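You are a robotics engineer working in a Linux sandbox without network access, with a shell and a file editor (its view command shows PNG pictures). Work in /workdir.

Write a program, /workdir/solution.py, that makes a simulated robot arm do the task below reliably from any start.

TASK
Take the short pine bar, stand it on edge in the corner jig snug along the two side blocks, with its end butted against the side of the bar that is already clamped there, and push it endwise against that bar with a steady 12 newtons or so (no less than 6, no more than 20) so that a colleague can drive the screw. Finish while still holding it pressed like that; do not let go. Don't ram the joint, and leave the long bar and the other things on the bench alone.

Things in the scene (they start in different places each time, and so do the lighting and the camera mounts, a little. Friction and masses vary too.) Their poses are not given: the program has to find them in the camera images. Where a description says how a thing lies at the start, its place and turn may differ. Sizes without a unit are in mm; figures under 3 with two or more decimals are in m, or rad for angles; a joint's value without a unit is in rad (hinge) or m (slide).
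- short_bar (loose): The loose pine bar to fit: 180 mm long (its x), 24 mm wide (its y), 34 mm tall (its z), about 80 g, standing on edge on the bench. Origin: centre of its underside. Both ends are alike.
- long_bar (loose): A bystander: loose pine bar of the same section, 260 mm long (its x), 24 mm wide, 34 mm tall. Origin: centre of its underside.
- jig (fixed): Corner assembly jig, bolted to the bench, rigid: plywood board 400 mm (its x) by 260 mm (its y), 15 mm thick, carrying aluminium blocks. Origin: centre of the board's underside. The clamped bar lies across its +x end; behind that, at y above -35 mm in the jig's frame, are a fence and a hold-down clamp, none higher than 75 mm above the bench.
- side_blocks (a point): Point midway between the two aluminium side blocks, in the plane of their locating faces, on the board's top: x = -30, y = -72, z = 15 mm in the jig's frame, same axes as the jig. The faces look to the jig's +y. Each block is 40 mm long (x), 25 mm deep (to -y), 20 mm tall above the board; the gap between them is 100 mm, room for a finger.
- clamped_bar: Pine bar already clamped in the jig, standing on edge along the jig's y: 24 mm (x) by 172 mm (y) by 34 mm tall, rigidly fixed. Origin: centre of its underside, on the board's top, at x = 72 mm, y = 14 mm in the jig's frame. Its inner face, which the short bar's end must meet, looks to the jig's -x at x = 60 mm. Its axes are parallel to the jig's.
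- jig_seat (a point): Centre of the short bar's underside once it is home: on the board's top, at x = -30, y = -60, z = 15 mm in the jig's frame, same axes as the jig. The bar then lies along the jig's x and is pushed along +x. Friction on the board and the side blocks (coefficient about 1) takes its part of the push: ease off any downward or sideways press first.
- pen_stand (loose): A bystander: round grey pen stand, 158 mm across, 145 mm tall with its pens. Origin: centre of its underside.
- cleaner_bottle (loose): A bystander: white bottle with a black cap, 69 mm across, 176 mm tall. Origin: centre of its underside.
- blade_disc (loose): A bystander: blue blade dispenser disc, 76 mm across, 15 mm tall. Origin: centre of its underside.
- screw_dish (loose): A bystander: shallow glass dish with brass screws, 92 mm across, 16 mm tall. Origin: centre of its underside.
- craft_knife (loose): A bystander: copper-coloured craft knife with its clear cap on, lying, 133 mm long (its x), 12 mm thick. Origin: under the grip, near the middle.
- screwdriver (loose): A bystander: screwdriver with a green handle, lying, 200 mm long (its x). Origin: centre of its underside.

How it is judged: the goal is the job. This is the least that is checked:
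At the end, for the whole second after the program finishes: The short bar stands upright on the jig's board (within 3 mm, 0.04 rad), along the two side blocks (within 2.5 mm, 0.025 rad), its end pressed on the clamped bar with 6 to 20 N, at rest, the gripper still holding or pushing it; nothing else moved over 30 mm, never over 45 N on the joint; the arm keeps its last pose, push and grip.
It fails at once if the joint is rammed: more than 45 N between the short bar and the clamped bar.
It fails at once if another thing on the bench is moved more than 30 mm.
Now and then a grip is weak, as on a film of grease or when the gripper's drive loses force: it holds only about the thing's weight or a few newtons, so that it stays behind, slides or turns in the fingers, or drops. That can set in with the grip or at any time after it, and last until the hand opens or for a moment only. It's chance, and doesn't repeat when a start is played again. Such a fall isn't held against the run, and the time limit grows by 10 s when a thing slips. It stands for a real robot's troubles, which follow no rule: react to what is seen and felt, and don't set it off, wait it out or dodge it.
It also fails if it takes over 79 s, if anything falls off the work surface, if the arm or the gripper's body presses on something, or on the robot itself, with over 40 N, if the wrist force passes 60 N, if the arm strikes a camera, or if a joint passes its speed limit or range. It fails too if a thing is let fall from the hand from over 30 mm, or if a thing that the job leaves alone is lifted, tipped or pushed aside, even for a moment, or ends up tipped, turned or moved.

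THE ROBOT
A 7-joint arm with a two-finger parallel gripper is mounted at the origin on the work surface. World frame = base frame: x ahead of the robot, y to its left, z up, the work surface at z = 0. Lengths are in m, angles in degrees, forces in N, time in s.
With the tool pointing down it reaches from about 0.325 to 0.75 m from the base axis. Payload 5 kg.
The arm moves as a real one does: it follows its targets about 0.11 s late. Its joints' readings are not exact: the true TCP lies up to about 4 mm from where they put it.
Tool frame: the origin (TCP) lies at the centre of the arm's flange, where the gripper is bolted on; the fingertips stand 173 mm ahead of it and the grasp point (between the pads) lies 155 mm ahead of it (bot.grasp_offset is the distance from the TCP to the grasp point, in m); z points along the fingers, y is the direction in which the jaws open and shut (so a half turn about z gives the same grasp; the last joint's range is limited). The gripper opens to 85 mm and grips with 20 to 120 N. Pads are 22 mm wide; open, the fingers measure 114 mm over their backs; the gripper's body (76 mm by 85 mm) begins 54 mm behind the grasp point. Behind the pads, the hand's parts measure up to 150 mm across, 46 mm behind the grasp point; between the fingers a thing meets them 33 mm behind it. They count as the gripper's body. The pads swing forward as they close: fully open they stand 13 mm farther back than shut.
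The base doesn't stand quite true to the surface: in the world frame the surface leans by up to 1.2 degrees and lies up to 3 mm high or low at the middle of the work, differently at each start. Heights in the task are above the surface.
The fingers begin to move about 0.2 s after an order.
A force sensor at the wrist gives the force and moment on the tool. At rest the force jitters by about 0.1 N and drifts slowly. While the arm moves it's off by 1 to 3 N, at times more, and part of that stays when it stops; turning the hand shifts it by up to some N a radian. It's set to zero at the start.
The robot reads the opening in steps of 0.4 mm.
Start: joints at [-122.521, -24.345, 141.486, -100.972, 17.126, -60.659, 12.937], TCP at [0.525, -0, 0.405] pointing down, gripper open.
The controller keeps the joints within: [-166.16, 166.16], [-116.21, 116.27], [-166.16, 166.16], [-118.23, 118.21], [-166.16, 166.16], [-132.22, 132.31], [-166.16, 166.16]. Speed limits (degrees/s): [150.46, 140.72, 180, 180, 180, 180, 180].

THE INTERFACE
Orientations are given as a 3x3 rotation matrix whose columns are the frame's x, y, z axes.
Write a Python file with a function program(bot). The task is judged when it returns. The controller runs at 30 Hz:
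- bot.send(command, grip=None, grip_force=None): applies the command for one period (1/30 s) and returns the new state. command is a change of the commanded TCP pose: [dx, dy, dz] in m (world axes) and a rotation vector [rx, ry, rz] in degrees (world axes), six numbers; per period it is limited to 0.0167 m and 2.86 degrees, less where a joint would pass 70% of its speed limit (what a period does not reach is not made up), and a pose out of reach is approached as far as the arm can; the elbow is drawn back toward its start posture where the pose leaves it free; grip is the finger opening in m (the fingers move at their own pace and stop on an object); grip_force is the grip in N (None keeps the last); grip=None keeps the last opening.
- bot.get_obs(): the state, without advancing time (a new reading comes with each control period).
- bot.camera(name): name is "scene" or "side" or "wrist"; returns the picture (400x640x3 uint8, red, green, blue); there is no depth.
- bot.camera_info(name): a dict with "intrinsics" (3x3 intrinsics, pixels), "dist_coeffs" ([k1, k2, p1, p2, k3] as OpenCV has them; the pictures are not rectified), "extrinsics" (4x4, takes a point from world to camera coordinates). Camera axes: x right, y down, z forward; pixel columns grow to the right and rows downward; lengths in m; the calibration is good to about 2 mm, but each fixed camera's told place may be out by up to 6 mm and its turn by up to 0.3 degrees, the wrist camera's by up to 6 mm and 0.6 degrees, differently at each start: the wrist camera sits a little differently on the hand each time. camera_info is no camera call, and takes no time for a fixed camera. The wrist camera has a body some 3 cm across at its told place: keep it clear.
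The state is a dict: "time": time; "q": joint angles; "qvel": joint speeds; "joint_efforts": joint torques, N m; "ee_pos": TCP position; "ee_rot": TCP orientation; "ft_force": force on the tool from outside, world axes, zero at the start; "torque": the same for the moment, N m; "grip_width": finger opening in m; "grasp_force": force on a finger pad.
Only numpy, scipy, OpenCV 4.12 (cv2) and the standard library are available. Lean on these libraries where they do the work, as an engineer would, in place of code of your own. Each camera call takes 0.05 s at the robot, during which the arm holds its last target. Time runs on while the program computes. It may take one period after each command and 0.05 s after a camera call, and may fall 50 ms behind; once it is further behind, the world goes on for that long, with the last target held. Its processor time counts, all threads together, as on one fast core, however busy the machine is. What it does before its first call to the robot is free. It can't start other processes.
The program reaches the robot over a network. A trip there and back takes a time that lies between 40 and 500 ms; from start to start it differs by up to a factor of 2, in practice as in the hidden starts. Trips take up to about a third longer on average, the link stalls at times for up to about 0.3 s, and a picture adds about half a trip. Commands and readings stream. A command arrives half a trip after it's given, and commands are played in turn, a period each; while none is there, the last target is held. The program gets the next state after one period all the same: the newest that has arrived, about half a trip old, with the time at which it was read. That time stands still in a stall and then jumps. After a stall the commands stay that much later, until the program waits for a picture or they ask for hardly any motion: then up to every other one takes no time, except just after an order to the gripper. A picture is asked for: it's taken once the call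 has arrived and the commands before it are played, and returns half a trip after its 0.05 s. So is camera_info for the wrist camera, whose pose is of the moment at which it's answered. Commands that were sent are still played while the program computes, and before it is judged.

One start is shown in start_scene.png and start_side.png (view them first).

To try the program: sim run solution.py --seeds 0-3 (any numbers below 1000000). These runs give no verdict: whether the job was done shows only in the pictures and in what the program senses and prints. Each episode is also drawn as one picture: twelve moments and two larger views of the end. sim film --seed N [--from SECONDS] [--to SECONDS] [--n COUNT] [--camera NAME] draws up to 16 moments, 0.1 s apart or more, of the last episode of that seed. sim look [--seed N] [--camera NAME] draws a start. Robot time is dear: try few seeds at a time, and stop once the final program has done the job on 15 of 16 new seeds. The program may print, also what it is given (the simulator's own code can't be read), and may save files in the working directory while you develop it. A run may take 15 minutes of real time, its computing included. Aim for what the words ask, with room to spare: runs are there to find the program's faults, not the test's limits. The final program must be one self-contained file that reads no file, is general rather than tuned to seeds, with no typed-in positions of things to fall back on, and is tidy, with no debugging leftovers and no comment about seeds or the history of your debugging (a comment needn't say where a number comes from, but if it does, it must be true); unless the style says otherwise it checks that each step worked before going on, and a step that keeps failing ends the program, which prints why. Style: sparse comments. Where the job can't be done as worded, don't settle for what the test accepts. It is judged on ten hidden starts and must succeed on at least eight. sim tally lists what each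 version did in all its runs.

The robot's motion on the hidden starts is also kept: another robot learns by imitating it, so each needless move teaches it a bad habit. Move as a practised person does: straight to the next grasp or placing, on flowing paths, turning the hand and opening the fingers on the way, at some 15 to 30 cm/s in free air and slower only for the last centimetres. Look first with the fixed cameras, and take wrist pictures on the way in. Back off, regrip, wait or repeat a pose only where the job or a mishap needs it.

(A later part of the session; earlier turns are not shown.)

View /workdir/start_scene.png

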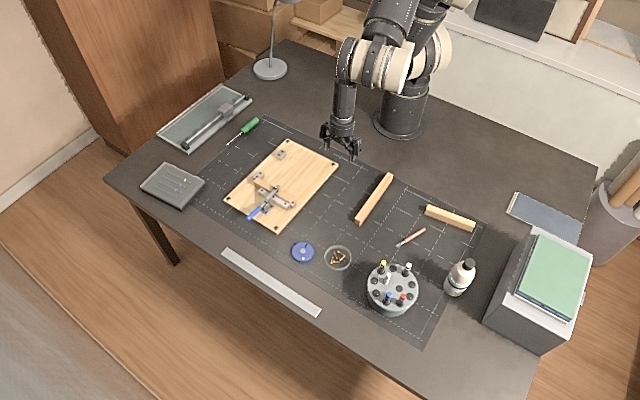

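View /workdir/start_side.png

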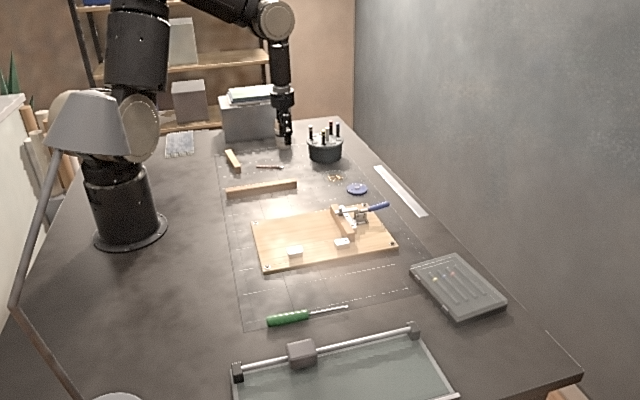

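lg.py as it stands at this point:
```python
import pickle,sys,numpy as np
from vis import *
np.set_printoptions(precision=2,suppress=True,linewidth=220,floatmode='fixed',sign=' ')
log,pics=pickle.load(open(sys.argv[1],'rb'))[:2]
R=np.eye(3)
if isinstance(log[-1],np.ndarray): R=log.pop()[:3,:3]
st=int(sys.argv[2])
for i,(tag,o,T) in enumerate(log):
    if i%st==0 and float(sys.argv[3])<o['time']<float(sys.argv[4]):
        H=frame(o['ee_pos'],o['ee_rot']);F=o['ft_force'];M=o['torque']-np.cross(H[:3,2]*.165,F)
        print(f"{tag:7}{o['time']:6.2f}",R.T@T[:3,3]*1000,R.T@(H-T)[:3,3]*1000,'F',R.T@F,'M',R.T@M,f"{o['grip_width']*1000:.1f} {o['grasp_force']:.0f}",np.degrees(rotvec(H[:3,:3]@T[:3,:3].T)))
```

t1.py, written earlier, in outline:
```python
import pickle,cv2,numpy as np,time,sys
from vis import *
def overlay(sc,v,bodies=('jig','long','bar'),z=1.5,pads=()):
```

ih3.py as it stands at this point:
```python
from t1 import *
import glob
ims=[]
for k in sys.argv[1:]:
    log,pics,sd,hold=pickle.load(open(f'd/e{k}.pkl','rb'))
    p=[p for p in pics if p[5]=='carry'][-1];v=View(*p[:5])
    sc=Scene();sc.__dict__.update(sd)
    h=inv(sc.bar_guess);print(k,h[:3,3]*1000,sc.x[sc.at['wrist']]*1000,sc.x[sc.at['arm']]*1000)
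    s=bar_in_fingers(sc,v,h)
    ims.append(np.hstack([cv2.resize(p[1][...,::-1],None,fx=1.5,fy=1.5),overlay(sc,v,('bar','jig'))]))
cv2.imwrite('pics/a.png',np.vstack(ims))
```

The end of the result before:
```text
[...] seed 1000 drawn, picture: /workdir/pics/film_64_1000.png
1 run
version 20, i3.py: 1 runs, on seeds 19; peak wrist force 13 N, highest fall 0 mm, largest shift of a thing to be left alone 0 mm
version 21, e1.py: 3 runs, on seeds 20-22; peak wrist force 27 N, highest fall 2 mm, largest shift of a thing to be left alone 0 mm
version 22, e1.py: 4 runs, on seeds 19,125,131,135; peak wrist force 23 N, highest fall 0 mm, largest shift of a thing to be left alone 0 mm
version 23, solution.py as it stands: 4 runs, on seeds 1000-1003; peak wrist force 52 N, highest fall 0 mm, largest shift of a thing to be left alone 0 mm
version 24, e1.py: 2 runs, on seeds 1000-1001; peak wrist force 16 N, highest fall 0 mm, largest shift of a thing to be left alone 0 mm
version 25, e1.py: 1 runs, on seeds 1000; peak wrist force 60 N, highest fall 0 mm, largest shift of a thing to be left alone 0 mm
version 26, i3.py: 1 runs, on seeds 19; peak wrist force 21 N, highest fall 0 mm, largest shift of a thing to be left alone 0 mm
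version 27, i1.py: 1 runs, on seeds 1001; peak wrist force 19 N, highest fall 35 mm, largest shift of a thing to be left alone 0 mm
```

```bash
cd /workdir; python lg.py d/e39679.pkl 3 4.5 13 | cut -c1-150 | awk 'NR<22 || /lower/'; python ih3.py 39679 2>&1 | tail -1; sed -i 's/bar_in_fingers(sc,v,h)/slip_in_fingers(sc,v,h);print(s)/' ih3.py; python ih3.py 39679; sim film --seed 1000 --from 10.3 --to 11.85 --n 8 --camera wrist
```

View /workdir/pics/a.png

```text
grasp    4.62 [ 412.05  491.68  260.98] [  0.37   1.15  10.19] F [-1.51 -2.76  0.23] M [ 0.50 -0.27  0.10] 38.1 0 [-0.08 -0.10 -0.62]
grasp    4.71 [ 411.93  491.62  250.74] [-0.31  1.11 17.65] F [-2.03 -3.46 -0.02] M [ 0.62 -0.35  0.10] 38.1 0 [-0.08 -0.02 -0.39]
grasp    4.80 [ 411.75  491.74  237.44] [-0.17  0.69 27.11] F [-1.43 -3.51  0.53] M [ 0.63 -0.24  0.10] 38.1 0 [ 0.08  0.00 -0.17]
grasp    4.92 [ 411.54  491.92  222.09] [  0.53   0.23  33.68] F [-1.94 -3.30  0.02] M [ 0.58 -0.34  0.10] 38.1 0 [ 0.27 -0.04 -0.06]
grasp    5.00 [ 411.34  492.08  207.18] [  0.77   0.02  38.41] F [-1.08 -3.45  0.74] M [ 0.62 -0.19  0.10] 38.1 0 [ 0.26 -0.04 -0.04]
grasp    5.12 [ 411.16  492.23  194.52] [ 0.51 -0.28 32.26] F [-1.46 -3.00 -0.28] M [ 0.56 -0.25  0.10] 38.1 0 [ 0.05  0.00 -0.01]
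grasp    5.22 [ 411.03  492.34  184.94] [ 0.27 -1.41 27.18] F [-1.67 -3.25 -0.70] M [ 0.56 -0.27  0.09] 38.1 0 [-0.30  0.14 -0.03]
grasp    5.29 [ 410.94  492.41  178.51] [ 0.71 -1.16 24.87] F [-0.95 -3.06  0.13] M [ 0.55 -0.18  0.11] 38.1 0 [-0.26  0.01 -0.03]
grasp    5.42 [ 410.89  492.45  174.71] [ 0.14 -0.48 15.06] F [-1.52 -2.60 -0.26] M [ 0.48 -0.25  0.10] 38.1 0 [-0.12  0.03  0.00]
grasp    5.51 [ 410.86  492.47  172.82] [ 0.06 -0.50  9.29] F [-1.46 -3.43 -0.11] M [ 0.61 -0.25  0.10] 38.1 0 [-0.09  0.06 -0.01]
grasp    5.62 [ 410.85  492.48  172.08] [ 0.27 -0.59  4.32] F [-1.68 -3.50 -0.66] M [ 0.62 -0.28  0.10] 38.1 0 [-0.09  0.03 -0.03]
close    5.72 [ 410.85  492.48  171.88] [ 0.24 -0.32  1.98] F [-1.73 -3.33 -0.23] M [ 0.59 -0.30  0.10] 38.1 0 [-0.04  0.00 -0.02]
close    5.81 [ 410.85  492.48  171.88] [ 0.11  0.01  0.89] F [-1.65 -2.81 -0.06] M [ 0.51 -0.29  0.10] 38.1 0 [-0.00 -0.01 -0.00]
close    5.92 [ 410.85  492.48  171.88] [-0.01  0.15  0.39] F [-1.82 -3.26 -0.08] M [ 0.59 -0.31  0.10] 38.1 0 [ 0.01 -0.01  0.01]
close    6.02 [ 410.85  492.48  172.18] [-0.03  0.19  0.11] F [-1.90 -3.24  0.01] M [ 0.59 -0.32  0.11] 38.1 0 [ 0.03 -0.02  0.01]
close    6.11 [ 410.86  492.48  172.48] [ 0.02  0.19 -0.13] F [-1.47 -3.24 -0.10] M [ 0.59 -0.26  0.10] 30.9 0 [ 0.04 -0.02  0.00]
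carry    6.22 [ 410.86  492.47  172.87] [ 0.05  0.15 -0.45] F [-2.08 -3.48  1.01] M [ 0.60 -0.29  0.12] 23.8 20 [ 0.02 -0.01  0.01]
carry    6.32 [ 410.90  492.44  175.81] [-0.01  0.05 -3.34] F [-1.63 -3.31 -0.54] M [ 0.59 -0.29  0.10] 23.8 20 [ 0.01 -0.00 -0.01]
carry    6.42 [ 411.01  492.35  183.57] [ -0.15   0.07 -10.95] F [-1.25 -3.27 -0.81] M [ 0.59 -0.22  0.10] 23.8 20 [-0.01  0.01 -0.00]
carry    6.48 [ 411.18  492.21  196.14] [ -0.31   0.18 -23.20] F [-1.33 -2.99 -0.96] M [ 0.53 -0.23  0.10] 23.8 20 [-0.02  0.00 -0.01]
carry    6.60 [ 411.41  492.03  212.37] [ -0.33  -0.14 -36.40] F [-1.23 -3.31 -0.97] M [ 0.60 -0.22  0.10] 23.8 20 [-0.11  0.02 -0.02]
lower   10.25 [561.53 -69.00 260.56] [ 0.05  1.02  0.60] F [ 0.04 -0.29 -0.94] M [ 0.07  0.00  0.01] 23.4 28 [-0.02 -0.00  0.10]
lower   10.29 [561.73 -69.53 258.65] [-0.14  1.51  2.51] F [ 0.21 -0.37 -0.72] M [ 0.08  0.04  0.01] 23.4 28 [-0.02 -0.00  0.09]
lower   10.48 [562.13 -70.59 254.85] [-0.68  2.03  6.22] F [-0.03 -0.25 -0.76] M [ 0.07 -0.00  0.01] 23.4 28 [ 0.04 -0.00  0.03]
lower   10.58 [562.74 -72.18 249.12] [-1.30  2.83 11.79] F [ 0.05 -0.72 -0.91] M [ 0.12  0.01  0.01] 23.4 28 [-0.02  0.03 -0.04]
lower   10.66 [563.53 -74.25 241.67] [-2.22  4.76 18.95] F [-0.01 -0.38 -0.65] M [ 0.08  0.01  0.01] 23.4 28 [ 0.00  0.07 -0.04]
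lower   10.78 [564.46 -76.70 232.87] [-2.68  6.65 26.06] F [-0.51 -0.28  0.05] M [ 0.06 -0.08  0.01] 23.4 28 [ 0.03 -0.02 -0.05]
lower   10.88 [565.48 -79.39 223.21] [-3.07  9.08 32.18] F [ 0.16 -0.50  0.46] M [ 0.10  0.04  0.01] 23.4 28 [ 0.00 -0.04  0.02]
lower   10.97 [566.48 -81.99 213.84] [-3.38 10.82 35.31] F [-0.01  0.38 -0.20] M [-0.03  0.01  0.01] 23.4 28 [-0.02  0.01  0.10]
lower   11.07 [567.32 -84.20 205.89] [-3.58 10.48 36.04] F [ 0.02 -0.79 -0.46] M [ 0.15  0.01  0.02] 23.4 28 [-0.09  0.06  0.04]
lower   11.18 [567.96 -85.88 199.83] [-3.38  8.59 31.33] F [ 0.44 -0.85 -0.54] M [ 0.16  0.09  0.02] 23.4 28 [-0.09  0.11 -0.02]
lower   11.26 [568.40 -87.05 195.65] [-3.18  7.55 28.11] F [ 0.25 -0.34 -1.09] M [ 0.07  0.05  0.01] 23.4 28 [-0.08  0.12 -0.05]
lower   11.38 [568.68 -87.76 193.07] [-2.50  4.95 19.49] F [ 0.08 -0.22 -0.76] M [ 0.05  0.02  0.02] 23.4 28 [-0.07  0.16 -0.07]
lower   11.48 [568.82 -88.14 191.70] [-1.89  2.90 12.18] F [-0.20 -0.13 -0.54] M [ 0.03 -0.03  0.01] 23.4 28 [-0.08  0.18 -0.08]
lower   11.58 [568.88 -88.31 191.12] [-1.28  1.58  7.13] F [-0.16 -0.33 -0.81] M [ 0.06 -0.02  0.00] 23.4 28 [-0.07  0.16 -0.06]
lower   11.67 [568.90 -88.35 190.94] [-0.77  0.96  4.34] F [-0.75 -0.11  1.44] M [ 0.11  0.13 -0.03] 23.4 28 [-0.04  0.10 -0.04]
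lower   11.78 [568.90 -88.36 190.91] [-0.20  0.81  2.13] F [-1.83 -0.21 13.37] M [-0.08  0.45 -0.01] 23.4 30 [ 0.02  0.01  0.02]
NameError: name 'bar_in_fingers' is not defined. Did you mean: 'slip_in_fingers'?
39679 [  4.    0.  183.5] [-1.8  1.1 -1.5  2.5  3.2 -4.4] [ 0.1  0.1 -0.7 -0.3 -0.2  0.3]
None
picture: /workdir/pics/part_5_1000.png
```

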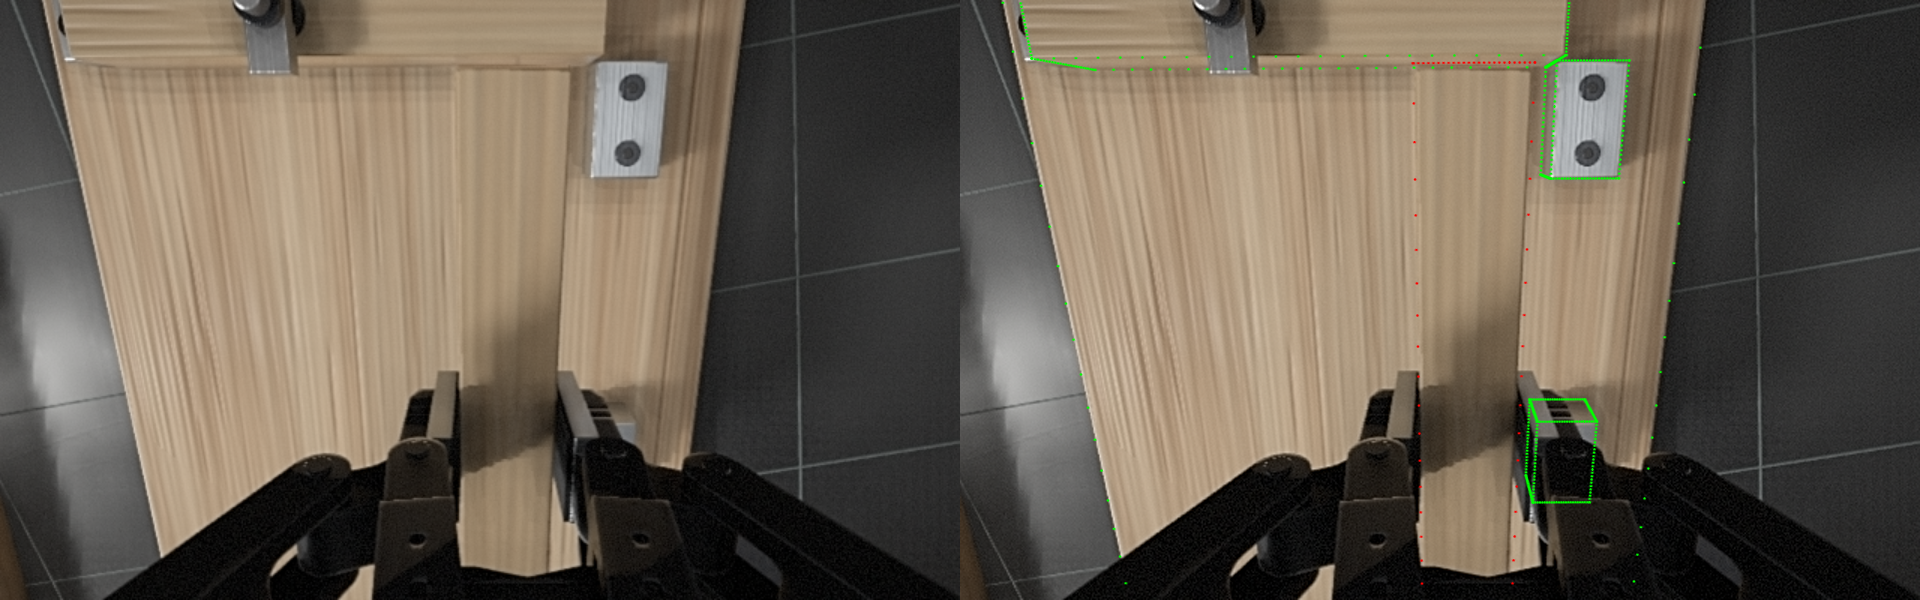

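```bash
cd /workdir; python lg.py d/e39679.pkl 2 6 13 | cut -c1-13,64-150 | awk 'NR<70'; python - <<'E'
from t1 import *
import glob,os
for f in sorted(glob.glob('d/e*.pkl'),key=os.path.getmtime)[-30:]:
    L=pickle.load(open(f,'rb'))[0][:-1]
    i=[k for k,l in enumerate(L) if l[0]=='lower']
    if not i: continue
    c=max(k for k in range(i[0]) if L[k][0]=='close')
    g=np.array([l[1]['grasp_force'] for l in L[c:i[-1]]]);w=np.array([l[1]['grip_width'] for l in L[c:i[-1]]])*1000
    print(f,g[:30:3],'..',g[30:].min().round(1),g[30:].max().round(1),np.unique(w[5:].round(1)))
E
```

```text
close    6.03-1.78 -3.16  0.02] M [ 0.58 -0.31  0.11] 38.1 0 [ 0.03 -0.02  0.01]
close    6.11-1.47 -3.24 -0.10] M [ 0.59 -0.26  0.10] 30.9 0 [ 0.04 -0.02  0.00]
close    6.18-3.05 -4.23  9.87] M [ 0.52 -0.11  0.16] 23.8 18 [ 0.03 -0.01  0.01]
carry    6.25-1.57 -3.29 -0.43] M [ 0.60 -0.27  0.10] 23.8 20 [ 0.02 -0.01 -0.01]
carry    6.32-1.63 -3.31 -0.54] M [ 0.59 -0.29  0.10] 23.8 20 [ 0.01 -0.00 -0.01]
carry    6.38-1.50 -3.22 -0.72] M [ 0.57 -0.25  0.10] 23.8 20 [-0.00  0.01 -0.00]
carry    6.43F [-1.29 -3.34 -0.79] M [ 0.60 -0.23  0.10] 23.8 20 [-0.01  0.01 -0.01]
carry    6.48F [-1.33 -2.99 -0.96] M [ 0.53 -0.23  0.10] 23.8 20 [-0.02  0.00 -0.01]
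carry    6.54F [-1.01 -2.92 -1.01] M [ 0.54 -0.19  0.10] 23.8 20 [-0.03 -0.03 -0.01]
carry    6.65F [-1.31 -3.60 -1.42] M [ 0.63 -0.22  0.09] 23.8 20 [-0.18  0.10 -0.04]
carry    6.67F [-1.58 -3.12 -1.82] M [ 0.55 -0.27  0.10] 23.8 20 [-0.21  0.12 -0.06]
carry    6.78F [-1.50 -3.32 -1.35] M [ 0.58 -0.27  0.11] 23.8 20 [-0.19  0.09 -0.10]
carry    6.84F [-1.33 -3.02 -1.23] M [ 0.55 -0.25  0.10] 23.8 20 [-0.09  0.03 -0.18]
carry    6.91F [-2.17 -3.12 -1.02] M [ 0.56 -0.38  0.10] 23.8 20 [ 0.01 -0.00 -0.47]
carry    6.97F [-2.45 -3.09 -0.03] M [ 0.54 -0.42  0.10] 23.8 8 [ 0.13 -0.03 -1.04]
carry    7.01F [-1.64 -3.53 -0.11] M [ 0.63 -0.28  0.09] 23.8 6 [ 0.21 -0.07 -1.93]
carry    7.12F [-1.55 -2.81 -0.44] M [ 0.52 -0.28  0.11] 23.4 28 [ 0.39 -0.15 -2.90]
carry    7.18-1.76 -2.03  0.33] M [ 0.44 -0.29  0.10] 23.4 28 [ 0.39 -0.20 -3.97]
carry    7.24F [-1.36 -1.29 -0.64] M [ 0.34 -0.24  0.10] 23.4 28 [ 0.24 -0.21 -5.08]
carry    7.32F [-2.46 -3.05 -0.48] M [ 0.58 -0.40  0.10] 23.4 28 [-0.08 -0.11 -5.89]
carry    7.38F [-2.12 -2.95 -0.34] M [ 0.57 -0.35  0.10] 23.4 28 [-0.18 -0.10 -6.80]
carry    7.43F [-1.00 -2.78 -0.27] M [ 0.54 -0.17  0.10] 23.4 28 [-0.22 -0.09 -7.56]
carry    7.50F [-0.75 -2.84 -0.22] M [ 0.54 -0.13  0.09] 23.4 28 [-0.21 -0.08 -7.98]
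carry    7.58F [-0.81 -1.93 -1.73] M [ 0.37 -0.14  0.08] 23.4 28 [-0.16 -0.07 -8.00]
carry    7.63F [-1.64 -2.09 -0.09] M [ 0.39 -0.29  0.09] 23.4 28 [-0.12 -0.08 -8.38]
carry    7.71F [-0.90 -2.31 -1.41] M [ 0.43 -0.16  0.09] 23.4 28 [-0.06 -0.07 -8.20]
carry    7.76F [-0.33 -0.93 -2.15] M [ 0.19 -0.06  0.08] 23.4 28 [-0.03 -0.08 -8.74]
carry    7.84F [-0.73 -2.46 -0.73] M [ 0.45 -0.13  0.09] 23.4 28 [-0.00 -0.07 -8.25]
carry    7.92F [-0.42 -2.27 -0.83] M [ 0.41 -0.08  0.07] 23.4 28 [ 0.00 -0.07 -8.00]
carry    7.98F [ 0.15 -2.95 -0.80] M [ 0.52  0.02  0.08] 23.4 28 [ 0.01 -0.07 -8.00]
carry    8.04F [ 0.18 -3.40 -0.45] M [ 0.60  0.03  0.06] 23.4 28 [ 0.01 -0.07 -8.25]
carry    8.09F [-0.91 -3.39  0.35] M [ 0.59 -0.15  0.06] 23.4 28 [ 0.01 -0.08 -8.76]
carry    8.18F [-1.59 -2.02 -0.84] M [ 0.36 -0.26  0.06] 23.4 28 [ 0.01 -0.06 -7.99]
carry    8.25F [-0.88 -2.00 -1.03] M [ 0.36 -0.15  0.07] 23.4 28 [ 0.01 -0.06 -7.99]
carry    8.29F [-0.43 -2.19 -1.52] M [ 0.39 -0.07  0.06] 23.4 28 [ 0.02 -0.07 -8.75]
carry    8.38F [-0.47 -2.27 -0.54] M [ 0.41 -0.07  0.07] 23.4 28 [ 0.03 -0.06 -8.24]
carry    8.44F [ 1.00 -1.74 -1.30] M [ 0.32  0.16  0.06] 23.4 28 [ 0.04 -0.07 -8.24]
carry    8.51F [ 1.11 -1.47 -0.10] M [ 0.27  0.19  0.05] 23.4 28 [ 0.04 -0.07 -8.25]
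carry    8.58F [ 0.19 -3.08 -0.30] M [ 0.54  0.04  0.06] 23.4 28 [ 0.04 -0.06 -8.00]
carry    8.65F [-0.36 -1.66 -0.58] M [ 0.30 -0.06  0.05] 23.4 28 [ 0.04 -0.06 -8.00]
carry    8.70F [-0.73 -1.23 -1.50] M [ 0.23 -0.11  0.04] 23.4 28 [ 0.05 -0.07 -8.51]
carry    8.72F [ 0.09 -1.78 -1.68] M [ 0.31  0.02  0.04] 23.4 28 [  0.06  -0.10 -10.04]
carry    8.84F [-1.13 -1.99  0.03] M [ 0.34 -0.17  0.04] 23.4 28 [ 0.02 -0.04 -8.28]
carry    8.90F [ 0.32 -2.97 -0.50] M [ 0.46  0.03  0.04] 23.4 28 [ 0.06 -0.11 -8.64]
carry    8.95 0.45 -3.43 -1.19] M [ 0.47  0.04  0.03] 23.4 28 [  0.07  -0.14 -10.20]
carry    9.04-0.21 -0.62 -0.72] M [ 0.17 -0.00  0.03] 23.4 28 [ 0.05 -0.11 -9.80]
carry    9.11 0.32 -0.17  0.06] M [ 0.13  0.07  0.03] 23.4 28 [ 0.09 -0.14 -9.11]
carry    9.18 0.78 -0.30 -0.92] M [ 0.11  0.14  0.03] 23.4 28 [ 0.11 -0.15 -8.08]
carry    9.24-0.58 -1.73 -1.79] M [ 0.30 -0.10  0.01] 23.4 28 [ 0.09 -0.13 -7.40]
carry    9.32 0.87 -1.47 -2.12] M [ 0.23  0.14  0.02] 23.4 28 [ 0.05 -0.09 -6.09]
carry    9.38 0.91 -1.98 -0.57] M [ 0.30  0.15  0.02] 23.4 28 [ 0.00 -0.05 -4.92]
carry    9.4516 -1.69 -0.90] M [ 0.23 -0.04  0.02] 23.4 28 [-0.08  0.00 -3.74]
carry    9.5114 -1.15 -1.14] M [ 0.15  0.01  0.02] 23.4 28 [-0.10  0.07 -2.81]
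carry    9.5568 -1.03 -0.59] M [ 0.13  0.12  0.02] 23.4 28 [-0.10  0.11 -2.23]
carry    9.6327 -0.64 -0.73] M [ 0.08  0.04  0.01] 23.4 28 [-0.10  0.16 -1.29]
carry    9.7130 -0.40 -0.70] M [ 0.04  0.06 -0.00] 23.4 28 [-0.11  0.17 -0.72]
lower   10.2202 -0.22 -0.68] M [ 0.05  0.01  0.00] 23.4 28 [-0.02 -0.00  0.10]
lower   10.2921 -0.37 -0.72] M [ 0.08  0.04  0.01] 23.4 28 [-0.02 -0.01  0.09]
lower   10.2921 -0.37 -0.72] M [ 0.08  0.04  0.01] 23.4 28 [-0.02 -0.00  0.09]
lower   10.2921 -0.37 -0.72] M [ 0.08  0.04  0.01] 23.4 28 [-0.02  0.00  0.09]
lower   10.5115 -0.27 -0.79] M [ 0.06 -0.02  0.01] 23.4 28 [ 0.03  0.00 -0.00]
lower   10.5805 -0.72 -0.91] M [ 0.12  0.01  0.01] 23.4 28 [-0.02  0.03 -0.04]
lower   10.6218 -0.42 -0.39] M [ 0.08  0.03  0.01] 23.4 28 [-0.02  0.05 -0.04]
lower   10.7121 -0.51 -0.44] M [ 0.10 -0.00  0.01] 23.4 28 [ 0.03  0.07 -0.05]
lower   10.7851 -0.28  0.05] M [ 0.06 -0.08  0.01] 23.4 28 [ 0.03 -0.02 -0.05]
lower   10.8200 -0.48 -0.13] M [ 0.08  0.01  0.01] 23.4 28 [ 0.01 -0.03 -0.03]
lower   10.9102 -0.25 -0.18] M [ 0.06  0.01  0.02] 23.4 28 [-0.00 -0.03  0.07]
lower   10.9701  0.38 -0.20] M [-0.03  0.01  0.01] 23.4 28 [-0.02  0.01  0.10]
lower   11.0344 -0.01 -0.29] M [ 0.02 -0.06  0.02] 23.4 28 [-0.07  0.04  0.07]
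d/e10127.pkl [19.7 19.7 19.7 19.7 79.1 81.8 81.8 81.8 81.8 81.8] .. 81.8 82.1 [22.6 23.8]
d/e44845.pkl [19.1 19.7 19.8 19.8 33.8 33.8 33.8 33.8 29.2 29. ] .. 29.0 29.1 [23.  23.4]
d/e42457.pkl [19.9 19.6 19.6 19.6 82.6 82.6 82.6 82.6 82.6 82.6] .. 82.6 83.0 [22.2 23.8]
d/e45672.pkl [11.5 23.6 23.6 23.6 23.6 23.6 23.6 23.6 23.6 23.6] .. 23.6 23.6 [23.4]
d/e62102.pkl [23.5 23.1 23.3 23.6 23.6 23.6 23.6 23.6 23.6 23.5] .. 23.5 23.6 [23.8]
d/e19866.pkl [23.2 22.9 24.4 24.4 24.4 24.4 24.  24.  24.  24. ] .. 24.0 24.0 [23.8]
d/e9869.pkl [23.4 22.6 23.5 23.6 23.6 23.6 23.6 23.6 23.6 23.6] .. 23.6 23.6 [23.8]
d/e35096.pkl [24.1 24.1 24.1 24.1 24.1 24.1 24.1 24.1 24.1 24.1] .. 24.1 24.1 [23.8]
d/e44474.pkl [13.9 23.8 23.2 23.6 23.6 23.6 23.6 23.6 23.6 23.6] .. 23.6 23.6 [23.4 23.8]
d/e48679.pkl [23.8 23.3 23.1 23.6 23.6 23.6 23.6 23.6 23.6 23.6] .. 23.6 23.6 [23.4]
d/e3828.pkl [18.3 23.8 23.8 23.5 23.5 23.5 23.5 23.5 23.6 23.6] .. 23.6 23.6 [23.8]
d/e8973.pkl [23.6 23.6 23.6 23.6 23.6 23.6 23.6 23.6 23.6 23.6] .. 23.6 23.6 [23.8]
d/e24497.pkl [24.1 23.6 23.6 23.6 23.6 23.6 23.6 23.6 23.6 23.6] .. 23.6 23.6 [23.8]
d/e3649.pkl [21.7 22.3 22.5 22.6 22.6 22.6 22.6 22.6 22.6 22.6] .. 22.6 22.6 [25.3]
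d/e4154.pkl [22.5 22.8 23.2 23.2 23.2 23.2 23.2 23.2 23.2 23.2] .. 23.2 23.2 [24.1]
d/e47745.pkl [13.5 23.6 23.6 23.6 23.6 23.6 23.6 23.6 23.6 23.6] .. 23.6 23.6 [23.8]
d/e36155.pkl [22.2 23.1 31.6 31.6 24.1 23.4 23.4 23.4 23.4 23.4] .. 23.4 23.4 [23.4 23.8]
d/e6577.pkl [23.2 23.5 23.6 23.6 23.6 23.6 23.6 23.6 23.6 23.6] .. 23.6 23.6 [23.8]
d/e39679.pkl [17.9 19.6 19.6 19.6 19.6 19.6 19.6 19.6  8.2  5.2] .. 27.5 29.6 [23.4 23.8]
d/e41674.pkl [19.5 18.6 19.  19.3 19.3 19.3 19.3 19.3 19.3 19.3] .. 19.3 19.3 [24.1 24.5]
d/e16580.pkl [13.4 18.9 19.3 19.7 19.7 19.7 19.7 19.7 19.7 19.7] .. 19.7 19.7 [23.8]
```

```bash
cd /workdir; python - <<'E'
from t1 import *
import glob,os
np.set_printoptions(precision=2)
for f in sorted(glob.glob('d/e*.pkl'),key=os.path.getmtime)[-26:]:
    L=pickle.load(open(f,'rb'))[0][:-1]
    i=[k for k,l in enumerate(L) if l[0]=='lower']
    if not i: continue
    F=np.array([L[k][1]['ft_force'] for k in i]);M=np.array([L[k][1]['torque'] for k in i]);F-=F[0];M-=M[0]
    print(f,len(i),F[:,2].max().round(1),F[25:,2].max().round(1),np.linalg.norm(F,axis=1).max().round(1),abs(M).max(0))
E
```

```text
d/e45672.pkl 45 0.8 0.3 0.9 [0.01 0.02 0.01]
d/e62102.pkl 49 0.6 0.6 1.1 [0.01 0.02 0.01]
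d/e19866.pkl 49 0.9 0.7 1.4 [0.07 0.1  0.02]
d/e9869.pkl 49 1.1 1.0 1.4 [0.03 0.03 0.01]
d/e35096.pkl 50 0.7 0.2 1.4 [0.02 0.01 0.01]
d/e44474.pkl 45 0.9 0.6 1.2 [0.02 0.04 0.02]
d/e48679.pkl 45 1.3 0.6 1.4 [0.03 0.04 0.01]
d/e3828.pkl 49 0.9 0.9 1.0 [0.02 0.01 0.01]
d/e8973.pkl 49 0.6 0.4 1.1 [0.03 0.01 0.01]
d/e24497.pkl 44 0.9 0.4 1.1 [0.02 0.03 0.02]
d/e3649.pkl 49 0.8 0.6 1.0 [0.01 0.02 0.02]
d/e4154.pkl 49 1.2 0.8 1.4 [0.02 0.02 0.02]
d/e47745.pkl 49 0.3 0.2 0.8 [0.01 0.02 0.01]
d/e36155.pkl 49 1.3 1.3 1.3 [0.02 0.01 0.01]
d/e6577.pkl 50 0.7 0.7 1.1 [0.02 0.01 0.01]
d/e39679.pkl 49 47.8 47.8 49.0 [0.67 1.73 0.08]
d/e41674.pkl 50 0.5 -0.1 0.9 [0.02 0.02 0.01]
d/e16580.pkl 50 1.5 1.0 1.5 [0.02 0.04 0.01]
```

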